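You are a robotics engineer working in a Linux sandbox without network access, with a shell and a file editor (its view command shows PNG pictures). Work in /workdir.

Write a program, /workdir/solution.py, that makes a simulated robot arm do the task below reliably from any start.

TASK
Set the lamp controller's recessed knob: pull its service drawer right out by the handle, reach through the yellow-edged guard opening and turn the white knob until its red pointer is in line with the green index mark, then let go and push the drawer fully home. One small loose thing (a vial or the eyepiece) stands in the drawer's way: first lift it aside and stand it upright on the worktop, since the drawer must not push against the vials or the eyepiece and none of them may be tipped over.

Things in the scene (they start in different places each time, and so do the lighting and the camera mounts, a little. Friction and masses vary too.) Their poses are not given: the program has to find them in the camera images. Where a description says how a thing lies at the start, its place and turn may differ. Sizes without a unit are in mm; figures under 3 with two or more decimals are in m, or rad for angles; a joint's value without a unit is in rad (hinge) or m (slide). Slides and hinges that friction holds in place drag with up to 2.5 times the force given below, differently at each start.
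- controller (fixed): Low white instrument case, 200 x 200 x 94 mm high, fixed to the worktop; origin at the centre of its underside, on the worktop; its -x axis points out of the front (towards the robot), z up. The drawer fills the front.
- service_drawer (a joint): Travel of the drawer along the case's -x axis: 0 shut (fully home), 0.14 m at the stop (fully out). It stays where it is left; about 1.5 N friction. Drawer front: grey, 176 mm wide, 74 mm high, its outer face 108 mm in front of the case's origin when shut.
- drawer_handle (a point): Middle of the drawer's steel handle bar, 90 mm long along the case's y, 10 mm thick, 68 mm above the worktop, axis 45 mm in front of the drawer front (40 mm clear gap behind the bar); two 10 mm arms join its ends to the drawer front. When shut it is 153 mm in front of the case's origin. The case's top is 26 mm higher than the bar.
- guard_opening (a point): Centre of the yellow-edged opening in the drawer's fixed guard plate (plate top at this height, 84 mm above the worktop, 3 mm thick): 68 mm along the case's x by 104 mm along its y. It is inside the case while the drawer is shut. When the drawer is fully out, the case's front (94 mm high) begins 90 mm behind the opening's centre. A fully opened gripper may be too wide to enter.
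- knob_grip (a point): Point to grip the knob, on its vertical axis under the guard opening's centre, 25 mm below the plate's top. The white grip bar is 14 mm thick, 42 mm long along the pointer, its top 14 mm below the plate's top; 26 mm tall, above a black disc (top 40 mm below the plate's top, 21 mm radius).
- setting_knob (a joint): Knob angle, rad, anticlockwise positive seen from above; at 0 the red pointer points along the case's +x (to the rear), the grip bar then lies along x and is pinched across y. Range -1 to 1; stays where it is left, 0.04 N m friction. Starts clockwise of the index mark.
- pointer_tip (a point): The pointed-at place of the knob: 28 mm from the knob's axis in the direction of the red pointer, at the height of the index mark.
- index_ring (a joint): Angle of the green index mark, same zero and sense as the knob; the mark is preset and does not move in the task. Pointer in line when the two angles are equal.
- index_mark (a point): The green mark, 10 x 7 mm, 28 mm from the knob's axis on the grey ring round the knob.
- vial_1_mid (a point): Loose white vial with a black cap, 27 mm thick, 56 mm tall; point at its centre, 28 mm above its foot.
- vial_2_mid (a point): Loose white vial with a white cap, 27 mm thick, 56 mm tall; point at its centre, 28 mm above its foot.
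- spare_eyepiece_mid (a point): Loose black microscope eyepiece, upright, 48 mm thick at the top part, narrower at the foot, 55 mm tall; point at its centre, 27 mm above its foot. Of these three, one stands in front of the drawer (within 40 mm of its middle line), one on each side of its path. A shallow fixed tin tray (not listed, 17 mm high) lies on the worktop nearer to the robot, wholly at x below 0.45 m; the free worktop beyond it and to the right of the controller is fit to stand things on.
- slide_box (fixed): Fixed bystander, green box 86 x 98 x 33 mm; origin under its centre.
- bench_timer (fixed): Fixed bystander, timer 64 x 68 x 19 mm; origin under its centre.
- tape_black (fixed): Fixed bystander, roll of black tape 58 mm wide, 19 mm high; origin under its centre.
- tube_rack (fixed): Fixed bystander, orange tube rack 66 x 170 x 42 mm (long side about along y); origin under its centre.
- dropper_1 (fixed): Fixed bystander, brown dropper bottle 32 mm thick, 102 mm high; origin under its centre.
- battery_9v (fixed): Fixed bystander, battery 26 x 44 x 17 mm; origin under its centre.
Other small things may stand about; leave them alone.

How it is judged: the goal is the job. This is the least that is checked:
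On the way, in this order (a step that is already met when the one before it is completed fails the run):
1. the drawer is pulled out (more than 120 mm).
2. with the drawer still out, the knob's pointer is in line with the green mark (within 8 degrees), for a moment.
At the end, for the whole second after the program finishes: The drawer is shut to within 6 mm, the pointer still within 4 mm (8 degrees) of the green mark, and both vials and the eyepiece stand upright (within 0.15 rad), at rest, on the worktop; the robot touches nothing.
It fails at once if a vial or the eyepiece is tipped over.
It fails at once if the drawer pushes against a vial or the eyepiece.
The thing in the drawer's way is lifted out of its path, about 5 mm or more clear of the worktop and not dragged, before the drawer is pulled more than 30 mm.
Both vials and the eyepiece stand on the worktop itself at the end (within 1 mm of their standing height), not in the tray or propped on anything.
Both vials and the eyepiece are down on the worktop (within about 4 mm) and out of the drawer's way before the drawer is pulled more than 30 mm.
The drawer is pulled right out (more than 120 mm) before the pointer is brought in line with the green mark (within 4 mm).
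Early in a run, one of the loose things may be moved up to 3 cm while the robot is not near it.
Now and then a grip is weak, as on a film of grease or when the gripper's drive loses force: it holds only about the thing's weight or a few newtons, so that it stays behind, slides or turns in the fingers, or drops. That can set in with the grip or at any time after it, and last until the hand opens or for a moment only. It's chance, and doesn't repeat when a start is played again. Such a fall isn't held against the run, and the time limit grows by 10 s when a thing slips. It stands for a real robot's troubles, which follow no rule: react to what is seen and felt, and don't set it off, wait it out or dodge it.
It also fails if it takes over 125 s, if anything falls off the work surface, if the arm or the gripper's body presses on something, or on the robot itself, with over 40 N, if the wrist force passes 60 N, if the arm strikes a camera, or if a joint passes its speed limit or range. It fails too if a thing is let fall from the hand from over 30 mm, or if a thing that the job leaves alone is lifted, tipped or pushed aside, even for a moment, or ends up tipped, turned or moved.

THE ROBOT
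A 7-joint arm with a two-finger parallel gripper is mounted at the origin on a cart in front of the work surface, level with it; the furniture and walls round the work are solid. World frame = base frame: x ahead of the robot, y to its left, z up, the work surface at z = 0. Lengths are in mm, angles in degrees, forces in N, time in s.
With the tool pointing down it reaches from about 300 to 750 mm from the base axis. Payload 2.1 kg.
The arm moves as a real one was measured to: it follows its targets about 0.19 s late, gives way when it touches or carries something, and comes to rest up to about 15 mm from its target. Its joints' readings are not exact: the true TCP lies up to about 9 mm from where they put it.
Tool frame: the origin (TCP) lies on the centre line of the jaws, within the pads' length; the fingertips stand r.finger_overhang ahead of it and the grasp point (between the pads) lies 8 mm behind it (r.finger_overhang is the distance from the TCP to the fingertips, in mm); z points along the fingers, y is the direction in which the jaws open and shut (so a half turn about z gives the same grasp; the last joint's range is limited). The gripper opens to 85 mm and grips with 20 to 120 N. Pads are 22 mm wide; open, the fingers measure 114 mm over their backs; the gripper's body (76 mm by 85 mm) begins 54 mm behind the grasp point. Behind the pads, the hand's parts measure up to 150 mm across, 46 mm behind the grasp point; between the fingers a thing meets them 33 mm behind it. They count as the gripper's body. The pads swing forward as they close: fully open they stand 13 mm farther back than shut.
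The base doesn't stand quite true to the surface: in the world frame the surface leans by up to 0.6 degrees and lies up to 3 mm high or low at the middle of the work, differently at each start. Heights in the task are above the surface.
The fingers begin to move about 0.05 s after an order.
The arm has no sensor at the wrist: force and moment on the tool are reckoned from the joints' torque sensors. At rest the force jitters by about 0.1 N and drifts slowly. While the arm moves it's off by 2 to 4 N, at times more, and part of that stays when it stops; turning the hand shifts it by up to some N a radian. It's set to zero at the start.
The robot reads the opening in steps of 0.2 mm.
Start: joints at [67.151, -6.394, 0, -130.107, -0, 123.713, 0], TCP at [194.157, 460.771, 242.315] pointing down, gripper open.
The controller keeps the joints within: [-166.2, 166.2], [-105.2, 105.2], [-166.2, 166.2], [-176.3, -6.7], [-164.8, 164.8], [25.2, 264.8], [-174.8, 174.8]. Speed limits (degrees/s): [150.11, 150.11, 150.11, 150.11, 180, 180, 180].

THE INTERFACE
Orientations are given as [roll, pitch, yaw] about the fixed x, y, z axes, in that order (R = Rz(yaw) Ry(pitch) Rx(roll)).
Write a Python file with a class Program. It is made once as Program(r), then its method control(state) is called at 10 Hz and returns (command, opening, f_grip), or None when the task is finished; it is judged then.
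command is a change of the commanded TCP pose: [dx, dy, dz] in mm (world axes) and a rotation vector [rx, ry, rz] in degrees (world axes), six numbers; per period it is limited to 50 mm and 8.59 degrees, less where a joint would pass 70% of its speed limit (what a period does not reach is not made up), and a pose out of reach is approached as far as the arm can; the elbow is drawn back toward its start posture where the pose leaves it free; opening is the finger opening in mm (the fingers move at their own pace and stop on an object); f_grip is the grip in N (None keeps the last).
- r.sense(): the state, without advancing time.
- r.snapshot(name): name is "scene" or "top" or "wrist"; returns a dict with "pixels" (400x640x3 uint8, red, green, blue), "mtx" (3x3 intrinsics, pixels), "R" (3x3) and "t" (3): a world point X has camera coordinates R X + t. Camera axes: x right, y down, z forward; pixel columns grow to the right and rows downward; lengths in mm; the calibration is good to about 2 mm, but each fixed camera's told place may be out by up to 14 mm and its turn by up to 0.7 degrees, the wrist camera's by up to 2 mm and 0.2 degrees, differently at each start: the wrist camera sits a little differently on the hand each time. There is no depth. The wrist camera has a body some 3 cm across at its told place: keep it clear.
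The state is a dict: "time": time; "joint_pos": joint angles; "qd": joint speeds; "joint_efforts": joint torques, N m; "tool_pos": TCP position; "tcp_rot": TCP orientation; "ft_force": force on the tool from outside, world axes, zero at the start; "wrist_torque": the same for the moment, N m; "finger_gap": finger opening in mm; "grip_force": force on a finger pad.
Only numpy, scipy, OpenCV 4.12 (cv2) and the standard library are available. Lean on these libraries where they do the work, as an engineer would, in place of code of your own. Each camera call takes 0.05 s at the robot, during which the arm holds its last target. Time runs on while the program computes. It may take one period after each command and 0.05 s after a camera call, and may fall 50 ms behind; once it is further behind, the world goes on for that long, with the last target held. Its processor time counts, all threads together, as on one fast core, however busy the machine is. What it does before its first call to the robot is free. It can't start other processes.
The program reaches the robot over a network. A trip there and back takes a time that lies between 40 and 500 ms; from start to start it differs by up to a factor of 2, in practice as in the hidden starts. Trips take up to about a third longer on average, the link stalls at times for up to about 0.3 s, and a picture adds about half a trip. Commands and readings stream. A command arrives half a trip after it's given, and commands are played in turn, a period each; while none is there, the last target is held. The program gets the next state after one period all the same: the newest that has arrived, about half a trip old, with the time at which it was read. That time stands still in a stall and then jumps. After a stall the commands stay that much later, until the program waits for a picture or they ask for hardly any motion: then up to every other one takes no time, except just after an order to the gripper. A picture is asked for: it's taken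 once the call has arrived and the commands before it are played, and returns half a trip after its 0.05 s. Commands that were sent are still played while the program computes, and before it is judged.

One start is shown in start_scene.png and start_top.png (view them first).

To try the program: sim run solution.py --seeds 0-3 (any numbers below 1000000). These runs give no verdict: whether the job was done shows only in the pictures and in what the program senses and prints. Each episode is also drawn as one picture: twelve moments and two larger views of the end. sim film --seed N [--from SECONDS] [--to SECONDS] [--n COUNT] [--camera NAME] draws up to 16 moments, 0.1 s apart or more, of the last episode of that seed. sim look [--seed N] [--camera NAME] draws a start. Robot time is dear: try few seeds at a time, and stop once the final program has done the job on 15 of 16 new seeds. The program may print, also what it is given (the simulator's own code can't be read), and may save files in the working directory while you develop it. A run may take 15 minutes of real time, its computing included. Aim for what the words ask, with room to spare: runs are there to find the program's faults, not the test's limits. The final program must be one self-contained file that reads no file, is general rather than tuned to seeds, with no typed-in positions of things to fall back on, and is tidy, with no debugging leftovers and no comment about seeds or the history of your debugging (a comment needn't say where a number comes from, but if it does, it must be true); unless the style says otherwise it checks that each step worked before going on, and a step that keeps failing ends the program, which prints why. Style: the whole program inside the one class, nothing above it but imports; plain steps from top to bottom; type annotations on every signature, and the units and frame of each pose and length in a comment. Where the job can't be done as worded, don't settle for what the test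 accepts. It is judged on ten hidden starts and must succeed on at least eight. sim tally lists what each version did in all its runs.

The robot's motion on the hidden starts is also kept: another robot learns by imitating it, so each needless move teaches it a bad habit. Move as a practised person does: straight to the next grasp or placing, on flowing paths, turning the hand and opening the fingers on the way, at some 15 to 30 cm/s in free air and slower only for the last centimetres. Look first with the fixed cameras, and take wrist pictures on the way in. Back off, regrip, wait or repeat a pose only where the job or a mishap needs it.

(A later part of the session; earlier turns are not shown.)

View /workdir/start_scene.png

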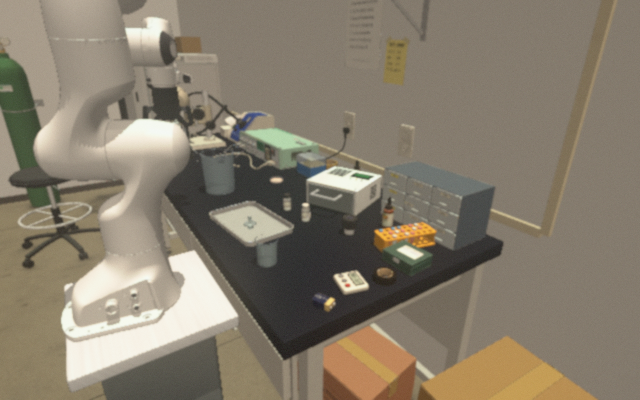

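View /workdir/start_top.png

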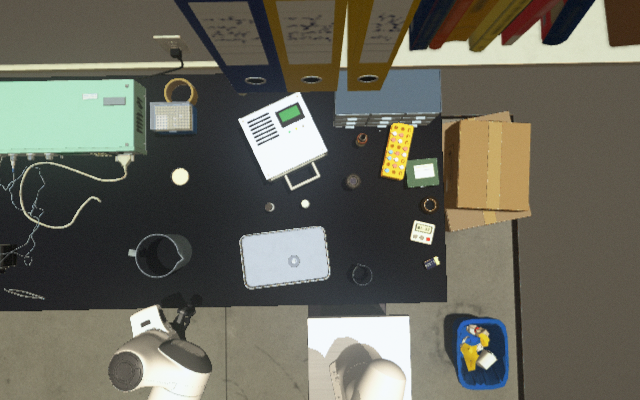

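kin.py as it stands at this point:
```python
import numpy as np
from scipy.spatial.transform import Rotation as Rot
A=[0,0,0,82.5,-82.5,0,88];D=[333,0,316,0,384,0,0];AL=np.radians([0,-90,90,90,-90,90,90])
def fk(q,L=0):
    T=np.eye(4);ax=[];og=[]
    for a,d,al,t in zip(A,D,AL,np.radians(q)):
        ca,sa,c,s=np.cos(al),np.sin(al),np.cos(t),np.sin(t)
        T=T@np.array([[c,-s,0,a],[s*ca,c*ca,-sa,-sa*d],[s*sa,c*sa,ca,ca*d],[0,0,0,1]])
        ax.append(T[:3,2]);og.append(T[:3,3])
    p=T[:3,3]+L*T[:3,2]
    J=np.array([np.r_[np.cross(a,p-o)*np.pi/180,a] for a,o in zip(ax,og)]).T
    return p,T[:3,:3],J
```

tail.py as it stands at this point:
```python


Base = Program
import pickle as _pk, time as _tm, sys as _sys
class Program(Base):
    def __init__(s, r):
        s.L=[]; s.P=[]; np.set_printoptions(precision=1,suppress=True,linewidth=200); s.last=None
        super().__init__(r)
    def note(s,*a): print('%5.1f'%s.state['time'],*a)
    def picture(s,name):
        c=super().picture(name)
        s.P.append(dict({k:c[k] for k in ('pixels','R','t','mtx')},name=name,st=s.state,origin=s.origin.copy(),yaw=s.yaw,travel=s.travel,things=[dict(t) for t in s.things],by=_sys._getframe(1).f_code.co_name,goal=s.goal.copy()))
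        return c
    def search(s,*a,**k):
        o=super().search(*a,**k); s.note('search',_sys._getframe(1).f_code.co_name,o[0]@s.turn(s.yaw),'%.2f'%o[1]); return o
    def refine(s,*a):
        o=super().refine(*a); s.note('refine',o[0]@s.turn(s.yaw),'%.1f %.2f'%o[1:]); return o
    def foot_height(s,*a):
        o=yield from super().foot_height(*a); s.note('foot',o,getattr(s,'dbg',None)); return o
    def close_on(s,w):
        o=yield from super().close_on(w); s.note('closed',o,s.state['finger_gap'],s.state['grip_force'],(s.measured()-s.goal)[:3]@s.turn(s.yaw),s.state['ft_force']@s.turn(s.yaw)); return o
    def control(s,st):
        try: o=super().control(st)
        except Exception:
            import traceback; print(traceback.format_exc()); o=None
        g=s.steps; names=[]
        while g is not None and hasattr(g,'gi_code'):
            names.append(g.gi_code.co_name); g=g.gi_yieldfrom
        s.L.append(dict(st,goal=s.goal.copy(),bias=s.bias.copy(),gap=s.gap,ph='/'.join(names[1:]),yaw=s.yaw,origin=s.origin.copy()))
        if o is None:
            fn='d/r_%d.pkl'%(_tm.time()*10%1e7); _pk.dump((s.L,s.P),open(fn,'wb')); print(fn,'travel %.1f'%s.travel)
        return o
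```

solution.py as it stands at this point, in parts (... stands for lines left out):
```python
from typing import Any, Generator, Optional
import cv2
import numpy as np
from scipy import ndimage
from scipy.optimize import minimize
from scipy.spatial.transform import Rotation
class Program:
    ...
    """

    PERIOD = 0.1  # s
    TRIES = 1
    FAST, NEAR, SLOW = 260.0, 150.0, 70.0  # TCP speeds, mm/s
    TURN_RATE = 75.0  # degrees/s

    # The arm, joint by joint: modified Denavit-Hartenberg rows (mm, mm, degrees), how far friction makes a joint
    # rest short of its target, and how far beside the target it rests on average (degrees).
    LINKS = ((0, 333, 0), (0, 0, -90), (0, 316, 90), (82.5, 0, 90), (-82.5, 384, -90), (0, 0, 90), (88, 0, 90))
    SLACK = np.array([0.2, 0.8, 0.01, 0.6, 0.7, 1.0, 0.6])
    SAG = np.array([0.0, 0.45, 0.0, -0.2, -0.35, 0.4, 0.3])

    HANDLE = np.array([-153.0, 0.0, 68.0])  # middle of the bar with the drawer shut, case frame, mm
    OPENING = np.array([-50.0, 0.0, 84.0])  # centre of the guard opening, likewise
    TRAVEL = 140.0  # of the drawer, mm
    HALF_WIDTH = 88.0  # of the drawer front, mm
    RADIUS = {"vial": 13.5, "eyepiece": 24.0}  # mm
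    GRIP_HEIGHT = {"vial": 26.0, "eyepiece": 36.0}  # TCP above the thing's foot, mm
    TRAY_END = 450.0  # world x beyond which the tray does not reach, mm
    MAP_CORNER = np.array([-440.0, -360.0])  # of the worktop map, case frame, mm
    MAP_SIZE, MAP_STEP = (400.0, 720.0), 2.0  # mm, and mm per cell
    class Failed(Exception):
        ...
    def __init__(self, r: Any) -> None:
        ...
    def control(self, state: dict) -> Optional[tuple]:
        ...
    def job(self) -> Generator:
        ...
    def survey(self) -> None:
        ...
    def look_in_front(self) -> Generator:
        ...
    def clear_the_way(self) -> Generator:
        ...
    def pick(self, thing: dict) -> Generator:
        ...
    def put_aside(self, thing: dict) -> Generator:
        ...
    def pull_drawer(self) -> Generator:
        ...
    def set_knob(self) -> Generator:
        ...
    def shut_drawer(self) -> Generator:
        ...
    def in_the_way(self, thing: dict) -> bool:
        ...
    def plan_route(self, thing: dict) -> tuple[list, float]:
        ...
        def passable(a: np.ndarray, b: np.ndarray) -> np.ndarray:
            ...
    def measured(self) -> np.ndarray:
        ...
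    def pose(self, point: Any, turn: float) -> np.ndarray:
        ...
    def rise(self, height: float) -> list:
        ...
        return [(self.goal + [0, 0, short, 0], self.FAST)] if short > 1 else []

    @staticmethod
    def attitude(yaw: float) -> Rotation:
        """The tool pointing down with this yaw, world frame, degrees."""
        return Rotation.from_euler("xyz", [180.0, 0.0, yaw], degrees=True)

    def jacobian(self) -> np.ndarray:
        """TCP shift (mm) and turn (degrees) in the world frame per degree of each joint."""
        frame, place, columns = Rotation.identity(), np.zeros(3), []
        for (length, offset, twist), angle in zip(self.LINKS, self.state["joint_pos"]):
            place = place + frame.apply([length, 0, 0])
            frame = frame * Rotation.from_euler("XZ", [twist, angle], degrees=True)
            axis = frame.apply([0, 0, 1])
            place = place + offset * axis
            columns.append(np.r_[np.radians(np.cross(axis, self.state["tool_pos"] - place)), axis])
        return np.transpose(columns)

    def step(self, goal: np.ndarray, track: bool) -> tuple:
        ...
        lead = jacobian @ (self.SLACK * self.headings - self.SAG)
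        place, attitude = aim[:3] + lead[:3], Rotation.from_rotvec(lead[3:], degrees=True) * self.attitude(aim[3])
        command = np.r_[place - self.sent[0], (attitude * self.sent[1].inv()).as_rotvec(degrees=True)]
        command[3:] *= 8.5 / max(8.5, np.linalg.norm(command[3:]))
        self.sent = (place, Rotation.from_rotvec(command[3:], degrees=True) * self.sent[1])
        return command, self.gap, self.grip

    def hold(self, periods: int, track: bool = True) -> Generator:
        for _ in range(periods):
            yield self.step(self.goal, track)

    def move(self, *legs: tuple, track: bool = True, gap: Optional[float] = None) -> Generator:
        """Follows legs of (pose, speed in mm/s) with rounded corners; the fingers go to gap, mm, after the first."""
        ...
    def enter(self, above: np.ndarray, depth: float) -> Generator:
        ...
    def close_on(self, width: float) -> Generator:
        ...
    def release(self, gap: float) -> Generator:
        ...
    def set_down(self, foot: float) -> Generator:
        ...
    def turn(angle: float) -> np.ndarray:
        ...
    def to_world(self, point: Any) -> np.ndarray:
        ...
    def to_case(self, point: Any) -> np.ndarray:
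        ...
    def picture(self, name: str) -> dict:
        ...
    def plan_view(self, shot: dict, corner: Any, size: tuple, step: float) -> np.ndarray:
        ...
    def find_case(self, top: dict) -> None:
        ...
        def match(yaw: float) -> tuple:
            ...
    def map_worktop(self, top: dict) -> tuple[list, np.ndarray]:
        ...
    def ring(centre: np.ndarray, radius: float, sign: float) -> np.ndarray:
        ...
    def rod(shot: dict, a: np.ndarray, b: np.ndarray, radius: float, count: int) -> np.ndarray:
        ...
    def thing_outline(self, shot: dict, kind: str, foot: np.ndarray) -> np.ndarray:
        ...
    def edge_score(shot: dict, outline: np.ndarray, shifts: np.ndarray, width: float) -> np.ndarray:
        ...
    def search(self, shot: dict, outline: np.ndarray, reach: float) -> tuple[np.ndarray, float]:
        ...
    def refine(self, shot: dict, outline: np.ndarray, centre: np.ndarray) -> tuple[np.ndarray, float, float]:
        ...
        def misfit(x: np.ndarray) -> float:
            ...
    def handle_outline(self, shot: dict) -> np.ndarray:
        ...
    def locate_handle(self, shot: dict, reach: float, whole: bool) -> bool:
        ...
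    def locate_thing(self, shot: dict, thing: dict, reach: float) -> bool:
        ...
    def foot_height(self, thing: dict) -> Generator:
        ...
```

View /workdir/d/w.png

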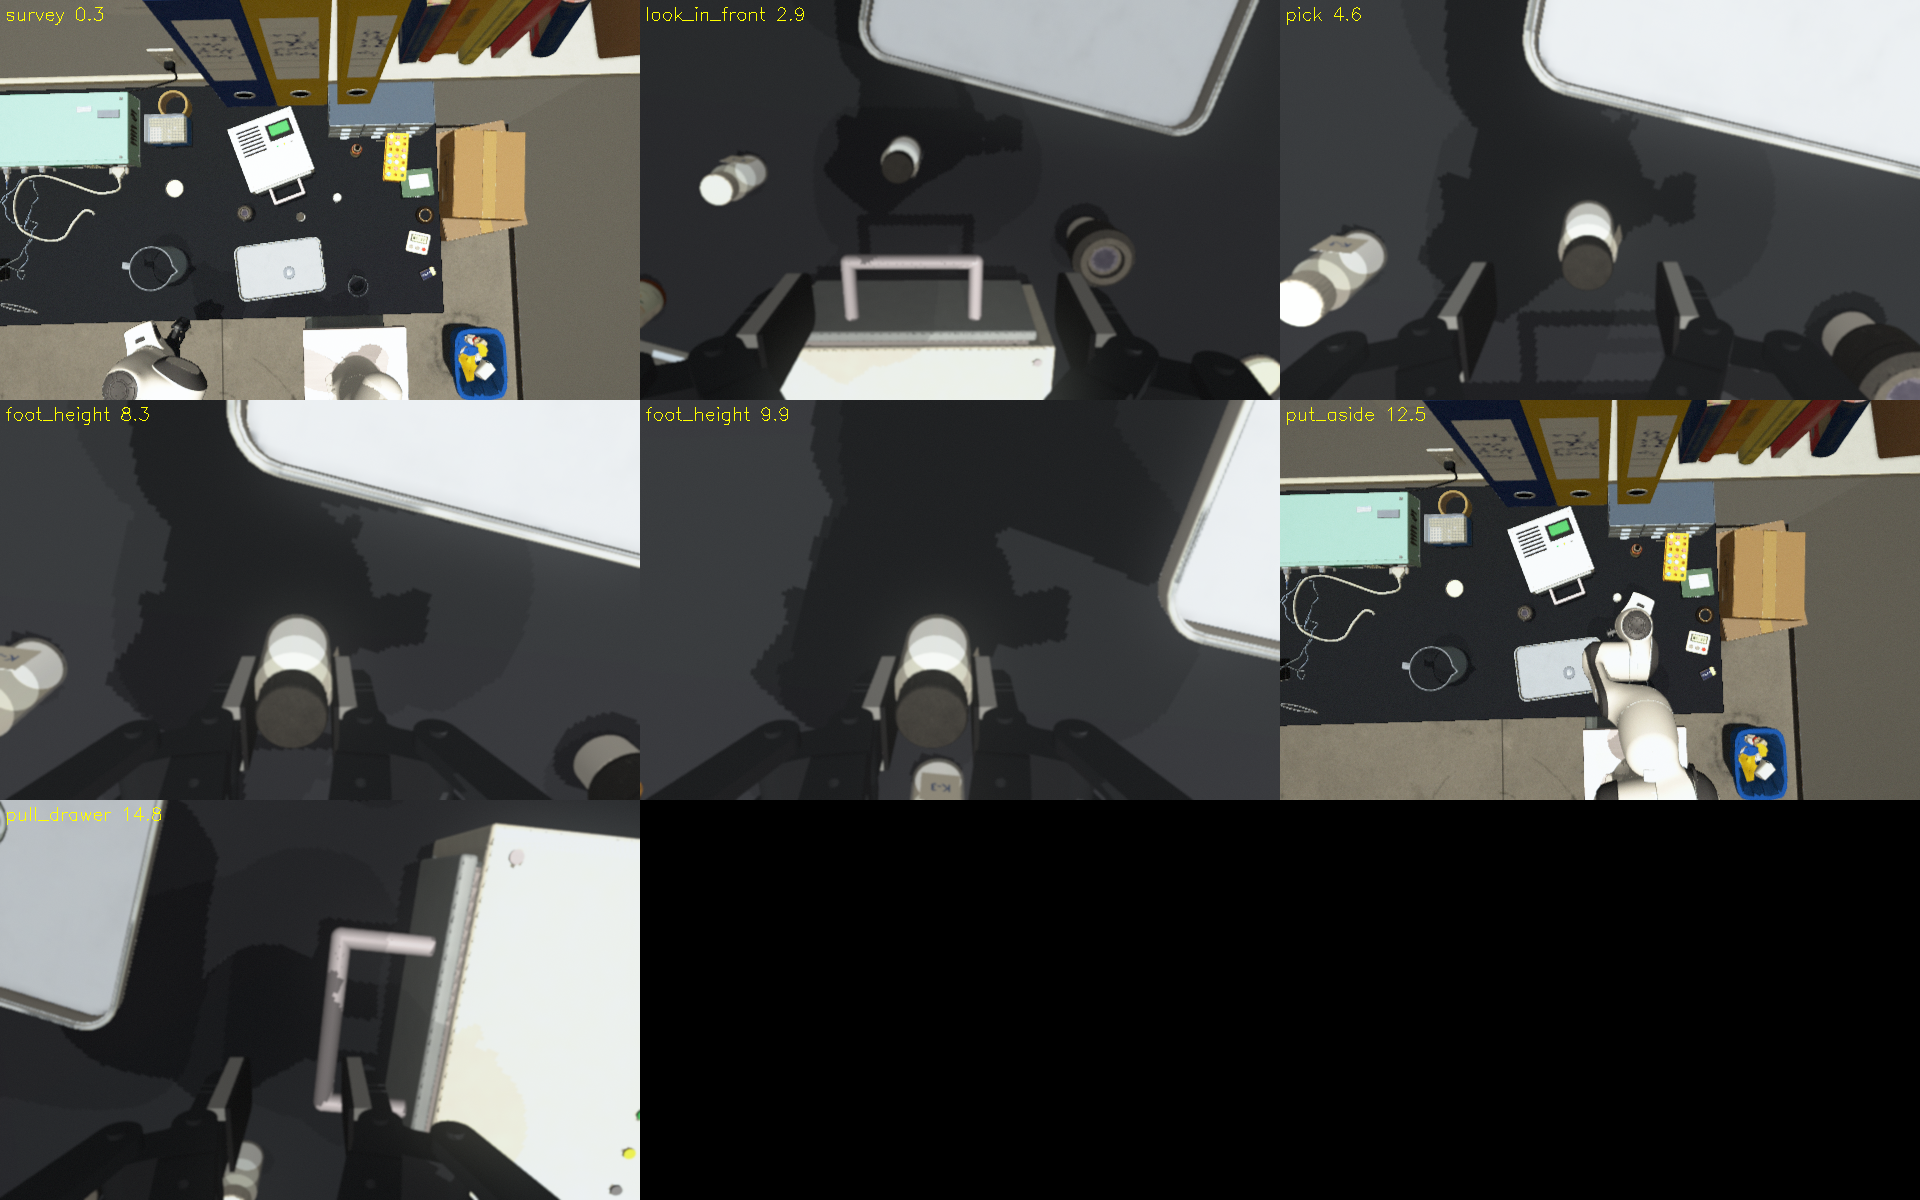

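```bash
cd /workdir; cat > idn2.py <<'E'
from kin import *
import pickle,glob,sys
from solution import Program
np.set_printoptions(precision=2,suppress=True,linewidth=200)
def load(f):
    L,P=pickle.load(open(f,'rb'))
    if 'sent' in L[0]: cmd=[l['sent'] for l in L]
    elif '2191813' in f:
        class R:
            def sense(s): return L[0]
        p=Program(R()); cmd=[]
        for l in L:
            p.state=l; p.goal=p.goal+p.bias-l['bias']; p.bias=l['bias']; p.step(l['goal'],False); cmd.append(p.sent)
    else: cmd=[(c[:3],Rot.from_euler('xyz',[180,0,c[3]],True)) for c in [l['cmd'] if 'cmd' in l else l['goal']+l['bias'] for l in L]]
    off=0 if 'cmd' in L[0] else np.array([194.157,460.771,242.315])-L[0]['tool_pos']
    t=np.array([l['time'] for l in L]); q=np.array([l['joint_pos'] for l in L]); qs=[]
    for i,c in enumerate(cmd):
        x=q[min(i+5,len(q)-1)].copy(); k=[0,1,3,4,5,6]
        for _ in range(4):
            p,R,J=fk(x,269.4); e=np.r_[c[0]+off-p,(c[1]*Rot.from_matrix(R).inv()).as_rotvec(True)]
            x[k]+=np.linalg.solve(J[:,k],e)
        qs.append(x)
    brk=[0]+[i-1 for i in range(2,len(t)) if t[i]-t[i-1]>.38]+[len(t)]
    ts=np.zeros(len(t))
    for a,b in zip(brk,brk[1:]):
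        i=np.arange(a,b); ts[a:b]=np.percentile(t[a+1:b]-.1*i[1:],80)+.1*i
    return t,q,ts,np.array(qs)
D_=[load(f) for f in sorted(glob.glob('d/e_*'))+['d/r_2188349.pkl','d/r_2191813.pkl']]
D_[3]=tuple(a[D_[3][0]<10.7] for a in D_[3]); D_[2]=tuple(a[D_[2][0]<27] for a in D_[2])
dt=.02;jj=[1,3,5]
pre=[]
for t,q,ts,qs in D_:
    T=np.arange(0,t[-1]+.1,dt); Js=[]
    for x in T:
        J=fk([np.interp(x,t,q[:,j]) for j in range(7)],269.4)[2][:,jj].copy(); J[:3]*=180/np.pi/1000; Js.append(J)
    Js=np.array(Js); tt=list(ts); uu=list(qs[:,jj])
    for a in np.where(np.diff(ts)>.2)[0][::-1]: tt.insert(a+1,ts[a+1]-.1); uu.insert(a+1,qs[a,jj])
    pre.append((T,np.array(tt),np.radians(uu),np.einsum('tai,taj->tij',Js[:,:3],Js[:,:3]),np.einsum('tai,taj->tij',Js[:,3:],Js[:,3:]),Js[:,2]))
names='kx kr kq2 kq4 kq6 dx dr dq2 dq4 dq6 f2 f4 f6 g2 g4 g6 m'.split()
def sim(X,k):
    T,tt,uu,A,B,Jz=pre[k]; t,q=D_[k][:2]; n=len(X)
    U=np.array([[np.interp(T,tt+d,uu[:,j]) for j in range(3)] for d in X[:,17+k]]).transpose(2,0,1)
    x=np.tile(np.radians(q[0,jj]),(n,1)); v=x*0; o=[]; I=np.eye(3); c=lambda i:X[:,i,None,None]
    for i in range(len(T)):
        K=c(0)*A[i]+c(1)*B[i]+X[:,2:5,None]*I; Dm=c(5)*A[i]+c(6)*B[i]+X[:,7:10,None]*I; M=c(16)*A[i]+I*[.8,.4,.1]
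        H=M/dt+Dm+K*dt; b=np.einsum('nij,nj->ni',K,U[i]-x)+X[:,13:16]+np.einsum('nij,nj->ni',M,v)/dt
        for _ in range(4):
            for j in range(3):
                r=b[:,j]-(H[:,j]*v).sum(1)+H[:,j,j]*v[:,j]; v[:,j]=(r-np.clip(r,-X[:,10+j],X[:,10+j]))/H[:,j,j]
        x=x+v*dt; o.append(x)
    o=np.degrees(o); i=np.clip((t/dt).round().astype(int),0,len(T)-1)
    return (o[i]-q[:,None,jj])[t>2.5].transpose(1,0,2).reshape(n,-1)
x0=np.array([750,15,30,25,25,37,2,6,5,2,1,1,.4,0,0,0,2,.4,.4,.4,.4]); sc=np.array([300,8,20,20,15,30,2,5,5,2,1,1,.5,1,1,.5,3,.2,.2,.2,.2]); x=x0.copy()
for it in range(14):
    X=np.r_[[x],x+np.diag(sc*.03)]; R=np.hstack([sim(X,k) for k in range(4)]); r=R[0]; Jm=((R[1:]-r)/.03).T
    w=1/np.sqrt(1+(r/.15)**2); H=Jm.T@(Jm*w[:,None])+np.eye(len(x))*.3
    x=x-.8*sc*np.linalg.solve(H+.3*np.eye(len(x)),Jm.T@(w*r)+.3*(x-x0)/sc); x[:13]=np.maximum(x[:13],.01);x[16]=max(x[16],0)
    print(np.median(np.abs(r)).round(3),r.std().round(3),x)
E
time OMP_NUM_THREADS=1 python3 idn2.py
```

```text
0.356 0.683 [604.87  13.96  25.78  20.03  34.35  57.73   2.32   6.98   4.84   3.29   0.82   0.77   0.64   1.3   -1.02  -0.34   1.67   0.44   0.49   0.43   0.44]
0.126 0.34 [366.79  11.61  26.63  37.05  34.37  35.3    2.6    7.63   7.17   3.95   0.82   0.81   0.8    1.28  -0.97  -0.19   3.02   0.44   0.53   0.44   0.46]
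0.075 0.17 [273.55  10.84  26.93  41.13  33.04  18.64   2.44   7.04   7.65   3.51   0.86   0.79   0.87   1.17  -0.78  -0.05   2.83   0.45   0.54   0.46   0.47]
0.042 0.122 [235.08  10.62  28.63  40.65  32.24  12.51   2.21   7.06   7.55   3.26   0.86   0.77   0.88   1.09  -0.67  -0.     2.51   0.46   0.55   0.46   0.47]
0.039 0.113 [229.65  10.77  29.78  41.45  32.48  10.58   2.     7.16   7.56   3.15   0.89   0.79   0.9    1.1   -0.65   0.01   2.49   0.46   0.55   0.47   0.47]
0.04 0.111 [231.67  10.9   30.25  42.23  32.19  10.36   1.89   7.23   7.6    3.05   0.91   0.8    0.9    1.11  -0.65   0.01   2.56   0.47   0.56   0.47   0.47]
0.041 0.11 [234.63  10.85  30.77  42.9   32.32  10.16   1.82   7.28   7.6    2.99   0.93   0.81   0.91   1.13  -0.65   0.01   2.58   0.47   0.56   0.47   0.48]
0.041 0.11 [225.85  10.78  30.6   42.36  31.15   9.22   1.79   7.23   7.51   2.86   0.91   0.8    0.88   1.1   -0.63   0.01   2.47   0.47   0.56   0.47   0.48]
0.041 0.109 [217.77  10.73  30.09  41.44  29.82   8.78   1.77   7.15   7.4    2.76   0.89   0.79   0.85   1.07  -0.61   0.01   2.4    0.47   0.56   0.47   0.47]
0.042 0.109 [215.51  10.69  29.68  41.06  29.13   8.92   1.74   7.1    7.36   2.71   0.88   0.78   0.84   1.06  -0.6    0.     2.4    0.47   0.56   0.47   0.47]
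0.042 0.109 [216.32  10.71  29.42  41.05  28.86   9.3    1.73   7.1    7.39   2.7    0.88   0.78   0.83   1.06  -0.6    0.     2.45   0.47   0.55   0.46   0.47]
0.042 0.109 [214.49  10.73  28.89  40.78  28.44   9.43   1.73   7.05   7.38   2.69   0.87   0.77   0.82   1.05  -0.6   -0.     2.44   0.47   0.55   0.46   0.47]
0.04 0.109 [212.04  10.75  28.77  40.49  28.14   9.4    1.74   7.03   7.37   2.67   0.86   0.76   0.81   1.04  -0.59  -0.     2.44   0.47   0.55   0.46   0.47]
0.04 0.109 [208.9   10.73  28.79  40.17  27.95   9.2    1.71   7.03   7.35   2.67   0.86   0.76   0.81   1.03  -0.59  -0.     2.43   0.47   0.55   0.46   0.47]

real	0m31.293s
user	0m29.783s
sys	0m0.631s
```

```bash
cd /workdir; python3 - <<'E'
s=open('idn2.py').read()
head=s[:s.index("D_=[load")]
a=head.index("    for i,c in enumerate(cmd):\n        x=q["); b=head.index("    brk=[0]+")
head=head[:a]+'''    x=Q0.copy()
    for i,c in enumerate(cmd):
        x=ik(x,c[0]+off,c[1],KN); qs.append(x)
'''+head[b:]
head=head.replace("def load(f):","""Q0=np.array([67.151, -6.394, 0, -130.107, -0, 123.713, 0])
def ik(x,pos,rot,kn):
    for it in range(4):
        p,R,J=fk(x,269.4); e=np.r_[pos-p,(rot*Rot.from_matrix(R).inv()).as_rotvec(True)]; Ji=np.linalg.pinv(J)
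        x=x+Ji@e+(kn*(np.eye(7)-Ji@J)@(Q0-x) if it==0 else 0)
    return x
def load(f,KN):""")
open('ld.py','w').write(head)
E
cat > t.py <<'E'
from ld import *
for f in (sorted(glob.glob('d/e_*'))[0],'d/r_2191813.pkl'):
  o=[load(f,k) for k in (0.0,.02,.03,.05)]
  t,q,ts,_=o[0]
  for i in range(15,len(t)-5,10): print(i,q[i+5,[0,2]],*[a[3][i,[0,2]] for a in o])
E
python3 t.py
```

```text
15 [ 45.03 -15.21] [ 47.78 -18.95] [ 47.76 -18.93] [ 47.75 -18.92] [ 47.73 -18.9 ]
25 [ 35.76 -15.04] [ 44.02 -23.21] [ 44.   -23.18] [ 43.99 -23.18] [ 43.98 -23.17]
35 [ 31.67 -10.97] [ 44.02 -23.25] [ 44.   -23.23] [ 44.   -23.23] [ 44.   -23.23]
45 [28.66 -7.87] [ 43.79 -22.94] [ 43.72 -22.87] [ 43.69 -22.84] [ 43.65 -22.8 ]
55 [26.19 -5.45] [ 43.79 -22.94] [ 43.64 -22.79] [ 43.59 -22.74] [ 43.51 -22.66]
65 [24.79 -4.15] [ 43.67 -22.94] [ 43.45 -22.73] [ 43.38 -22.66] [ 43.29 -22.56]
75 [23.8  -3.27] [ 43.54 -22.94] [ 43.26 -22.66] [ 43.18 -22.58] [ 43.09 -22.49]
85 [23.26 -2.46] [ 43.71 -22.79] [ 43.37 -22.46] [ 43.28 -22.38] [ 43.2  -22.29]
95 [23.01 -1.93] [ 43.87 -22.65] [ 43.48 -22.26] [ 43.4  -22.18] [ 43.32 -22.1 ]
105 [22.74 -1.66] [ 43.83 -22.58] [ 43.4  -22.16] [ 43.32 -22.08] [ 43.25 -22.01]
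115 [22.54 -1.47] [ 43.78 -22.51] [ 43.31 -22.05] [ 43.23 -21.97] [ 43.17 -21.91]
125 [22.11 -1.39] [ 43.81 -22.96] [ 43.3  -22.45] [ 43.23 -22.38] [ 43.18 -22.33]
135 [22.04 -1.37] [ 44.2  -23.38] [ 43.69 -22.87] [ 43.64 -22.82] [ 43.62 -22.8 ]
145 [23.83 -3.38] [ 49.01 -28.88] [ 48.51 -28.37] [ 48.48 -28.34] [ 48.5  -28.35]
155 [24.91 -4.49] [ 50.47 -30.68] [ 50.13 -30.33] [ 50.18 -30.38] [ 50.32 -30.53]
165 [24.75 -4.24] [ 50.09 -30.21] [ 49.92 -30.03] [ 50.03 -30.14] [ 50.23 -30.35]
175 [23.66 -3.12] [ 49.11 -28.92] [ 49.46 -29.28] [ 49.77 -29.59] [ 50.28 -30.12]
185 [22.96 -2.4 ] [ 49.11 -28.92] [ 49.96 -29.79] [ 50.41 -30.25] [ 51.06 -30.92]
15 [ 44.03 -16.17] [ 45.85 -21.99] [ 45.83 -21.97] [ 45.83 -21.96] [ 45.81 -21.95]
25 [ 33.54 -15.62] [ 42.07 -24.58] [ 41.92 -24.43] [ 41.85 -24.36] [ 41.74 -24.24]
35 [ 27.37 -10.1 ] [ 39.82 -22.04] [ 39.28 -21.53] [ 39.07 -21.32] [ 38.71 -20.97]
45 [23.64 -6.69] [ 38.09 -20.32] [ 36.99 -19.28] [ 36.58 -18.89] [ 35.96 -18.3 ]
55 [21.71 -4.85] [ 39.   -21.32] [ 37.29 -19.69] [ 36.74 -19.17] [ 36.   -18.47]
65 [18.04 -4.46] [ 37.37 -24.3 ] [ 35.25 -22.28] [ 34.69 -21.75] [ 34.11 -21.2 ]
75 [ 7.91 -6.32] [ 30.39 -27.26] [ 28.27 -25.28] [ 27.86 -24.91] [ 27.61 -24.66]
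85 [ 6.11 -4.33] [ 28.51 -24.34] [ 26.2  -22.26] [ 25.77 -21.88] [ 25.41 -21.55]
95 [ 5.   -3.19] [ 29.91 -26.42] [ 27.06 -23.78] [ 26.55 -23.31] [ 26.08 -22.87]
105 [11.01 -1.  ] [ 42.36 -31.01] [ 39.22 -27.85] [ 38.92 -27.55] [ 38.93 -27.56]
115 [19.16 -1.61] [ 48.17 -31.72] [ 45.67 -29.09] [ 45.66 -29.08] [ 46.06 -29.5 ]
125 [19.16 -1.48] [ 45.57 -28.55] [ 44.12 -27.03] [ 44.46 -27.39] [ 45.28 -28.24]
135 [19.15 -1.27] [ 46.73 -29.3 ] [ 45.93 -28.47] [ 46.5  -29.05] [ 47.46 -30.05]
145 [19.05 -1.25] [ 53.63 -35.73] [ 52.83 -34.95] [ 53.56 -35.66] [ 54.53 -36.59]
155 [19.02 -1.25] [ 53.81 -36.02] [ 52.13 -34.39] [ 52.32 -34.57] [ 52.17 -34.42]
```

```bash
cd /workdir; python3 - <<'E'
s=open('ld.py').read()
s=s.replace("(kn*(np.eye(7)-Ji@J)@(Q0-x) if","(-kn*(np.eye(7)-Ji@J)[:,2]*x[2] if")
open('ld.py','w').write(s)
E
sed -i 's/(0.0,.02,.03,.05)/(.05,.06,.08,.1)/' t.py; python3 t.py
```

```text
15 [ 45.03 -15.21] [ 45.29 -16.49] [ 44.84 -16.05] [ 43.99 -15.21] [ 43.2  -14.42]
25 [ 35.76 -15.04] [ 37.11 -16.33] [ 36.   -15.23] [ 34.02 -13.25] [ 32.3  -11.54]
35 [ 31.67 -10.97] [ 33.46 -12.72] [ 32.01 -11.27] [29.58 -8.85] [27.67 -6.94]
45 [28.66 -7.87] [30.56 -9.79] [29.   -8.24] [26.59 -5.84] [24.87 -4.13]
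55 [26.19 -5.45] [28.41 -7.65] [26.88 -6.13] [24.66 -3.93] [23.24 -2.51]
65 [24.79 -4.15] [26.64 -6.02] [25.21 -4.59] [23.28 -2.67] [22.16 -1.56]
75 [23.8  -3.27] [25.24 -4.74] [23.95 -3.45] [22.32 -1.83] [21.46 -0.98]
85 [23.26 -2.46] [24.4  -3.59] [23.26 -2.46] [21.93 -1.13] [21.29 -0.5 ]
95 [23.01 -1.93] [23.81 -2.7 ] [22.83 -1.72] [21.76 -0.66] [21.31 -0.2 ]
105 [22.74 -1.66] [23.22 -2.11] [22.39 -1.28] [21.55 -0.44] [21.23 -0.12]
115 [22.54 -1.47] [22.76 -1.65] [22.06 -0.95] [21.4 -0.3] [21.18 -0.08]
125 [22.11 -1.39] [22.18 -1.46] [21.59 -0.87] [21.06 -0.35] [20.9  -0.19]
135 [22.04 -1.37] [22.24 -1.53] [21.74 -1.03] [21.33 -0.62] [21.21 -0.5 ]
145 [23.83 -3.38] [26.33 -5.75] [25.83 -5.24] [25.33 -4.73] [25.06 -4.46]
155 [24.91 -4.49] [26.36 -5.84] [25.73 -5.2 ] [24.94 -4.39] [24.4  -3.83]
165 [24.75 -4.24] [25.1  -4.53] [24.42 -3.84] [23.53 -2.93] [22.93 -2.32]
175 [23.66 -3.12] [24.11 -3.49] [23.45 -2.82] [22.61 -1.97] [22.06 -1.41]
185 [22.96 -2.4 ] [23.42 -2.79] [22.8  -2.16] [22.02 -1.37] [21.56 -0.9 ]
15 [ 44.03 -16.17] [ 42.52 -18.67] [ 41.93 -18.08] [ 40.82 -16.97] [ 39.8  -15.95]
25 [ 33.54 -15.62] [ 34.31 -16.8 ] [ 33.09 -15.58] [ 30.92 -13.4 ] [ 29.07 -11.55]
35 [ 27.37 -10.1 ] [ 29.6  -12.19] [ 28.17 -10.81] [25.77 -8.5 ] [23.89 -6.68]
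45 [23.64 -6.69] [26.65 -9.51] [25.22 -8.15] [22.92 -5.99] [21.24 -4.4 ]
55 [21.71 -4.85] [25.44 -8.43] [23.92 -6.99] [21.62 -4.81] [20.05 -3.31]
65 [18.04 -4.46] [21.12 -8.81] [19.53 -7.29] [17.24 -5.1 ] [15.78 -3.71]
75 [ 7.91 -6.32] [11.89 -9.99] [10.24 -8.44] [ 7.93 -6.28] [ 6.49 -4.93]
85 [ 6.11 -4.33] [ 9.68 -7.35] [ 8.13 -5.95] [ 6.03 -4.05] [ 4.76 -2.91]
95 [ 5.   -3.19] [ 8.84 -6.86] [ 7.28 -5.41] [ 5.23 -3.5 ] [ 4.06 -2.41]
105 [11.01 -1.  ] [16.75 -5.31] [15.21 -3.76] [13.31 -1.86] [12.31 -0.86]
115 [19.16 -1.61] [22.74 -5.33] [21.44 -3.99] [19.92 -2.43] [19.17 -1.65]
125 [19.16 -1.48] [21.42 -3.61] [20.32 -2.49] [19.1  -1.24] [18.53 -0.65]
135 [19.15 -1.27] [20.91 -3.01] [19.9  -1.98] [18.83 -0.9 ] [18.37 -0.44]
145 [19.05 -1.25] [20.42 -3.29] [19.37 -2.26] [18.31 -1.22] [17.87 -0.79]
155 [19.02 -1.25] [19.67 -2.6 ] [18.76 -1.7 ] [17.87 -0.84] [17.52 -0.49]
```

```bash
cd /workdir; python3 - <<'E'
s=open('idn2.py').read()
s="from ld import *\n"+s[s.index("D_=[load"):]
s=s.replace("load(f)","load(f,.065)").replace("jj=[1,3,5]","jj=list(range(7))").replace("for j in range(3)","for j in range(7)").replace("np.eye(3)","np.eye(7)")
s=s.replace("X[:,17+k]","X[:,33+k]").replace("K=c(0)*A[i]+c(1)*B[i]+X[:,2:5,None]*I; Dm=c(5)*A[i]+c(6)*B[i]+X[:,7:10,None]*I; M=c(16)*A[i]+I*[.8,.4,.1]","K=c(0)*A[i]+c(1)*B[i]+X[:,5:12,None]*I; Dm=c(2)*A[i]+c(3)*B[i]+X[:,12:19,None]*I; M=c(4)*A[i]+I*[.8,.8,.6,.4,.1,.1,.1]")
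s=s.replace("X[:,13:16]","X[:,26:33]").replace("X[:,10+j]","X[:,19+j]")
s=s.replace("return (o[i]-q[:,None,jj])[t>2.5].transpose(1,0,2).reshape(n,-1)","e=o[i]-q[:,None,jj]; d=(e[...,0]-e[...,2])/2; e[...,0]-=.9*d; e[...,2]+=.9*d\n    return e[t>2.5].transpose(1,0,2).reshape(n,-1)")
a=s.index("x0=np.array"); b=s.index("for it in range(14)")
s=s[:a]+"x0=np.r_[210,11,9,1.7,2.4, 30,29,35,40,25,28,10, 6,7,6,7,3,2.7,1, .7,.86,.7,.76,.6,.8,.3, 0,1,0,-.6,0,0,0,.47,.55,.46,.47]; sc=np.r_[100,5,10,1,2,[10]*7,[3]*7,[.5]*14,[.2]*4]; x=x0.copy()\n"+s[b:]
s=s.replace("x[:13]=np.maximum(x[:13],.01);x[16]=max(x[16],0)","x[:26]=np.maximum(x[:26],.01)").replace("range(14)","range(9)").replace("r.std().round(3),x)","r.std().round(3))")
s+="print(x[:5],x[5:33].reshape(4,7),x[33:],np.median(np.abs(r.reshape(-1,7)),0),sep='\\n'); np.save('d/x.npy',x)\n"
open('idn3.py','w').write(s)
E
time OMP_NUM_THREADS=1 python3 idn3.py
```

```text
0.089 0.318
0.052 0.235
0.042 0.213
0.047 0.206
0.047 0.202
0.048 0.2
0.048 0.198
0.049 0.196
0.048 0.195
[199.18  11.53  11.81   1.73   2.23]
[[38.27 25.95 35.08 36.06 18.97 27.75 13.51]
 [ 2.68  6.15  5.45  7.65  0.01  2.83  1.98]
 [ 0.71  0.77  0.48  0.65  0.44  0.8   0.35]
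 [-0.68  0.97  0.26 -0.6  -0.16  0.    0.09]]
[0.43 0.55 0.46 0.46]
[0.05 0.04 0.03 0.04 0.1  0.04 0.08]

real	0m41.556s
user	0m40.649s
sys	0m0.372s
```

```bash
cd /workdir; python3 - <<'E'
s=open('solution.py').read()
def rep(a,b,new):
    global s
    i=s.index(a); j=s.index(b,i); s=s[:i]+new+s[j:]
rep("    # The arm, joint by joint","    HANDLE = np",'''    # The arm, joint by joint: modified Denavit-Hartenberg rows (mm, mm, degrees), and a spring-and-friction model
    # of its servo that was fitted to its recorded motion.
    LINKS = ((0, 333, 0), (0, 0, -90), (0, 316, 90), (82.5, 0, 90), (-82.5, 384, -90), (0, 0, 90), (88, 0, 90))
    JOINT_SPRING = np.array([38.0, 26.0, 35.0, 36.0, 19.0, 28.0, 13.0])  # N m/rad
    TOOL_SPRING = np.array([200.0, 200.0, 200.0, 11.5, 11.5, 11.5])  # N/m and N m/rad
    JOINT_DAMPING = np.array([4.0, 6.1, 5.4, 7.6, 2.0, 2.8, 2.0])  # N m s/rad
    TOOL_DAMPING = np.array([12.0, 12.0, 12.0, 1.7, 1.7, 1.7])  # N s/m and N m s/rad
    FRICTION = np.array([0.6, 0.7, 0.42, 0.6, 0.38, 0.72, 0.3])  # N m
    LOAD = np.array([-0.6, 0.97, 0.2, -0.6, -0.15, 0.0, 0.08])  # steady torque that the servo leaves, N m
    LAG = 0.17  # s

''')
rep("    def jacobian","    def hold(self",'''    def lead(self, motion: np.ndarray) -> np.ndarray:
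        """How far to aim past a pose that changes by motion in this period, for the arm to stay on its path.

        Returns a shift (mm) and a rotation vector (degrees) in the world frame.
        """
        frame, place, columns = Rotation.identity(), np.zeros(3), []
        for (length, offset, twist), angle in zip(self.LINKS, self.state["joint_pos"]):
            place = place + frame.apply([length, 0, 0])
            frame = frame * Rotation.from_euler("XZ", [twist, angle], degrees=True)
            axis = frame.apply([0, 0, 1])
            place = place + offset * axis
            columns.append(np.r_[np.cross(axis, self.state["tool_pos"] - place) / 1000, axis])
        jacobian = np.transpose(columns)  # m and rad per rad
        inverse = np.linalg.pinv(jacobian)
        elbow = (np.eye(7) - inverse @ jacobian)[:, 2] * -0.06 * np.radians(self.state["joint_pos"][2])
        turns = inverse @ np.r_[motion[:3] / 1000, 0, 0, np.radians(motion[3])] + elbow  # rad
        self.headings = np.clip(self.headings + np.degrees(turns) / 0.15, -1, 1)
        spring = np.diag(self.JOINT_SPRING) + jacobian.T * self.TOOL_SPRING @ jacobian
        damping = np.diag(self.JOINT_DAMPING) + jacobian.T * self.TOOL_DAMPING @ jacobian
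        speeds = turns / self.PERIOD
        torques = self.FRICTION * self.headings - self.LOAD + damping @ speeds
        ahead = jacobian @ (np.linalg.solve(spring, torques) - self.LAG * speeds)
        return np.r_[ahead[:3] * 1000, np.degrees(ahead[3:])]

    def step(self, goal: np.ndarray, track: bool) -> tuple:
        """The command for one period. With track, the bias learns from how far the arm is off its trail."""
        before = self.goal + self.bias
        passed = self.trail[:5]  # the late reading belongs somewhere along these
        if track and np.linalg.norm(passed[-1, :4] - passed[0, :4]) < self.GATE:
            fine = ndimage.zoom(passed, (8, 1), order=1)
            errors = fine[:, :4] - self.measured()
            nearest = (np.linalg.norm(errors, axis=1) + 0.002 * np.abs(np.arange(len(fine)) - 20)).argmin()
            if np.linalg.norm(errors[nearest]) < 10 or np.ptp(self.trail[:, :4], axis=0).max() < 1:
                self.bias = np.clip(self.bias + self.GAIN * (fine[nearest, 4:] + errors[nearest] - self.bias), -12, 12)
        self.goal = goal
        self.trail = np.r_[self.trail[1:], [np.r_[goal, self.bias]]]
        aim = goal + self.bias
        lead = self.lead(aim - before)
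        place, attitude = aim[:3] + lead[:3], Rotation.from_rotvec(lead[3:], degrees=True) * self.attitude(aim[3])
        command = np.r_[place - self.sent[0], (attitude * self.sent[1].inv()).as_rotvec(degrees=True)]
        command[3:] *= 8.5 / max(8.5, np.linalg.norm(command[3:]))
        self.sent = (place, Rotation.from_rotvec(command[3:], degrees=True) * self.sent[1])
        return command, self.gap, self.grip

''')
s=s.replace("    LAG = 0.17  # s\n","    LAG = 0.17  # s\n    GAIN, GATE = 0.15, 50\n")
open('solution.py','w').write(s)
E
sed -i 's/bias=s.bias.copy(),/bias=s.bias.copy(),sent=s.sent,/' tail.py
cat > off.py <<'E'
from ld import *
import sys
X=np.load('d/x.npy'); X[16]=2
class Plant:
    def __init__(s,seed):
        g=np.random.default_rng(seed); s.x=X.copy(); s.x[19:26]*=g.uniform(.8,1.2,7); s.x[26:33]+=g.normal(0,.12,7)*[1,1,1,1,.3,.3,.2]; s.half=g.uniform(.12,.24)
        s.q=np.radians(Q0); s.v=np.zeros(7); s.u=Q0.copy(); s.uprev=s.u; s.t=0; s.now=0; s.queue=[]; s.last=0; s.H=[]; p,R,_=fk(Q0,269.4); s.p=p; s.R=Rot.from_matrix(R); s.tu=-1; s.adv(0)
    def adv(s,T):
        dt=.02;x=s.x
        while s.t<=T:
            if s.queue and s.queue[0][0]<=s.t+1e-6:
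                c=s.queue.pop(0)[1]; s.p=s.p+c[:3]; s.R=Rot.from_rotvec(c[3:],True)*s.R; s.uprev=s.u; s.u=ik(s.u,s.p,s.R,.065); s.tu=s.t
            u=np.radians(s.uprev+(s.u-s.uprev)*min(1,(s.t-s.tu+dt)/.1))
            p,R,J=fk(np.degrees(s.q),269.4); Jp=J[:3]*180/np.pi/1000; A=Jp.T@Jp;B=J[3:].T@J[3:]
            K=x[0]*A+x[1]*B+np.diag(x[5:12]);Dm=x[2]*A+x[3]*B+np.diag(x[12:19]);M=x[4]*A+np.diag([.8,.8,.6,.4,.1,.1,.1])
            H=M/dt+Dm+K*dt;b=K@(u-s.q)+x[26:33]+M@s.v/dt;v=s.v
            for _ in range(4):
                for j in range(7):
                    r=b[j]-H[j]@v+H[j,j]*v[j]; v[j]=(r-min(max(r,-x[19+j]),x[19+j]))/H[j,j]
            s.q=s.q+v*dt; s.H.append(dict(time=s.t,joint_pos=np.degrees(s.q),tool_pos=p,tcp_rot=Rot.from_matrix(R).as_euler('xyz',True),ft_force=np.zeros(3),finger_gap=30.,grip_force=30)); s.t+=dt
    def sense(s):
        s.adv(s.now); return s.H[max(0,int((s.now-s.half)/.02))]
    def send(s,c):
        s.last=max(s.last+.1,s.now+s.half); s.queue.append((s.last,c)); s.now+=.1
    def snapshot(s,n):
        s.now=max(s.now+s.half,s.last+.1)+.05+2*s.half; return dict(pixels=np.zeros((4,4,3)),R=np.eye(3),t=np.zeros(3))
class T(Program):
    def job(s):
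        s.origin=np.array([690,240,0.]); s.yaw=s.Y; s.marks=[]
        def mark(): s.marks.append((s.r.last+.3,s.goal.copy(),s.r.now))
        yield from s.move((s.pose([-190,0,205],0),s.FAST)); s.picture('w')
        yield from s.move((s.pose([-218,-10,88],0),s.NEAR)); s.picture('w')
        yield from s.enter(s.pose([-220,-8,76],0),50); mark(); yield from s.hold(7,False)
        yield from s.move((s.goal+[0,0,22,0],s.SLOW)); mark(); s.picture('w')
        yield from s.move((s.pose([-290,-130,48],0),180)); s.picture('w')
        yield from s.move((s.goal-[0,0,22,0],45),track=False); mark(); yield from s.hold(7,False); s.picture('w')
        yield from s.move(*s.rise(95),(s.pose([-153,0,143],-90),s.FAST)); s.picture('w')
        yield from s.enter(s.pose([-154,1,96],-90),28); mark(); yield from s.hold(7,False)
        yield from s.move((s.pose([-293,0,68],-90),150),track=False); mark(); yield from s.hold(7,False)
        yield from s.move(*s.rise(115),(s.pose([-190,0,140],-25),s.FAST)); s.picture('w')
        yield from s.enter(s.pose([-193,2,100],-35),35); mark(); yield from s.hold(7,False)
        yield from s.move((s.goal+[0,0,0,60],50),track=False); mark(); yield from s.hold(7,False)
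def run(a):
    seed,kw=a
    r=Plant(seed); p=T(r); p.Y=5+seed*6; p.__dict__.update(kw)
    while (o:=p.control(r.sense())) is not None: r.send(o[0])
    r.adv(r.now+1); E=[]
    for t,g,_ in p.marks:
        h=r.H[int(t/.02)+8]; E.append(np.r_[(h['tool_pos']-g[:3])@p.turn(p.yaw),h['tcp_rot'][2]-g[3]])
    return np.array(E),r.now
if __name__=='__main__':
    from multiprocessing import Pool
    np.set_printoptions(precision=1)
    with Pool(4) as P:
        for kw in eval(sys.argv[1]):
            o=P.map(run,[(k,kw) for k in range(6)]); E=np.array([a[0] for a in o]); print(kw,np.mean([a[1] for a in o]).round(1),*np.abs(E).max(0))
E
export OMP_NUM_THREADS=1 OPENBLAS_NUM_THREADS=1; time python3 off.py "[dict(GAIN=0),dict(GAIN=.08),dict(GAIN=.15),dict(GAIN=.3),dict(GAIN=.15,GATE=80),dict(GAIN=.15,LAG=.1),dict(GAIN=.15,FRICTION=np.zeros(7))]"
```

```text
{'GAIN': 0} 24.0 [3.5 1.5 1.3 0.2] [1.  1.1 2.1 0.1] [2.9 2.3 0.7 0.2] [2.2 1.2 1.6 0.1] [1.9 0.9 1.5 0.4] [1.6 1.5 1.4 0.2] [0.8 1.8 1.3 1.1]
{'GAIN': 0.08} 24.4 [2.8 1.1 0.7 0.1] [1.  1.1 3.  0.2] [1.3 1.2 0.9 0.2] [1.1 1.8 1.  0.5] [0.9 1.9 1.8 0.4] [1.7 1.1 1.  0.5] [1.1 1.8 1.3 1. ]
{'GAIN': 0.15} 24.5 [2.4 0.8 0.8 0.1] [1.3 1.  3.2 0.2] [1.  0.9 1.5 0.2] [1.8 2.5 0.9 0.6] [1.  2.6 2.2 0.5] [1.6 1.1 0.9 1.1] [1.7 2.1 1.1 0.9]
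{'GAIN': 0.3} 24.8 [1.8 1.  1.1 0.1] [1.8 1.3 3.4 0.1] [1.1 1.  2.  0.2] [1.8 2.5 1.3 0.7] [1.2 2.9 2.3 0.3] [2.  1.8 1.3 1. ] [2.1 1.9 1.  1. ]
{'GAIN': 0.15, 'GATE': 80} 24.3 [1.9 0.8 0.9 0.1] [1.8 1.1 3.2 0.2] [1.3 1.1 1.6 0.2] [2.2 2.2 3.  0.2] [1.9 2.8 2.1 0.6] [2.  1.  1.1 1. ] [1.6 2.1 1.  1. ]
{'GAIN': 0.15, 'LAG': 0.1} 25.1 [2.9 1.  0.6 0.1] [1.3 0.9 4.  0.1] [1.  0.9 2.1 0.2] [1.8 0.8 1.  0.2] [1.5 2.  3.6 0.2] [1.8 2.2 1.2 0.5] [2.1 5.  1.2 0.7]
{'GAIN': 0.15, 'FRICTION': array([0., 0., 0., 0., 0., 0., 0.])} 25.1 [0.6 0.8 1.9 0.6] [6.9 3.2 9.5 0.9] [2.9 2.9 6.8 0.5] [1.7 1.1 3.2 0.2] [6.7 1.9 5.4 1.6] [1.7 1.3 3.9 1.8] [1.2 1.7 5.1 1.9]

real	0m43.672s
user	2m3.345s
sys	0m0.649s
```

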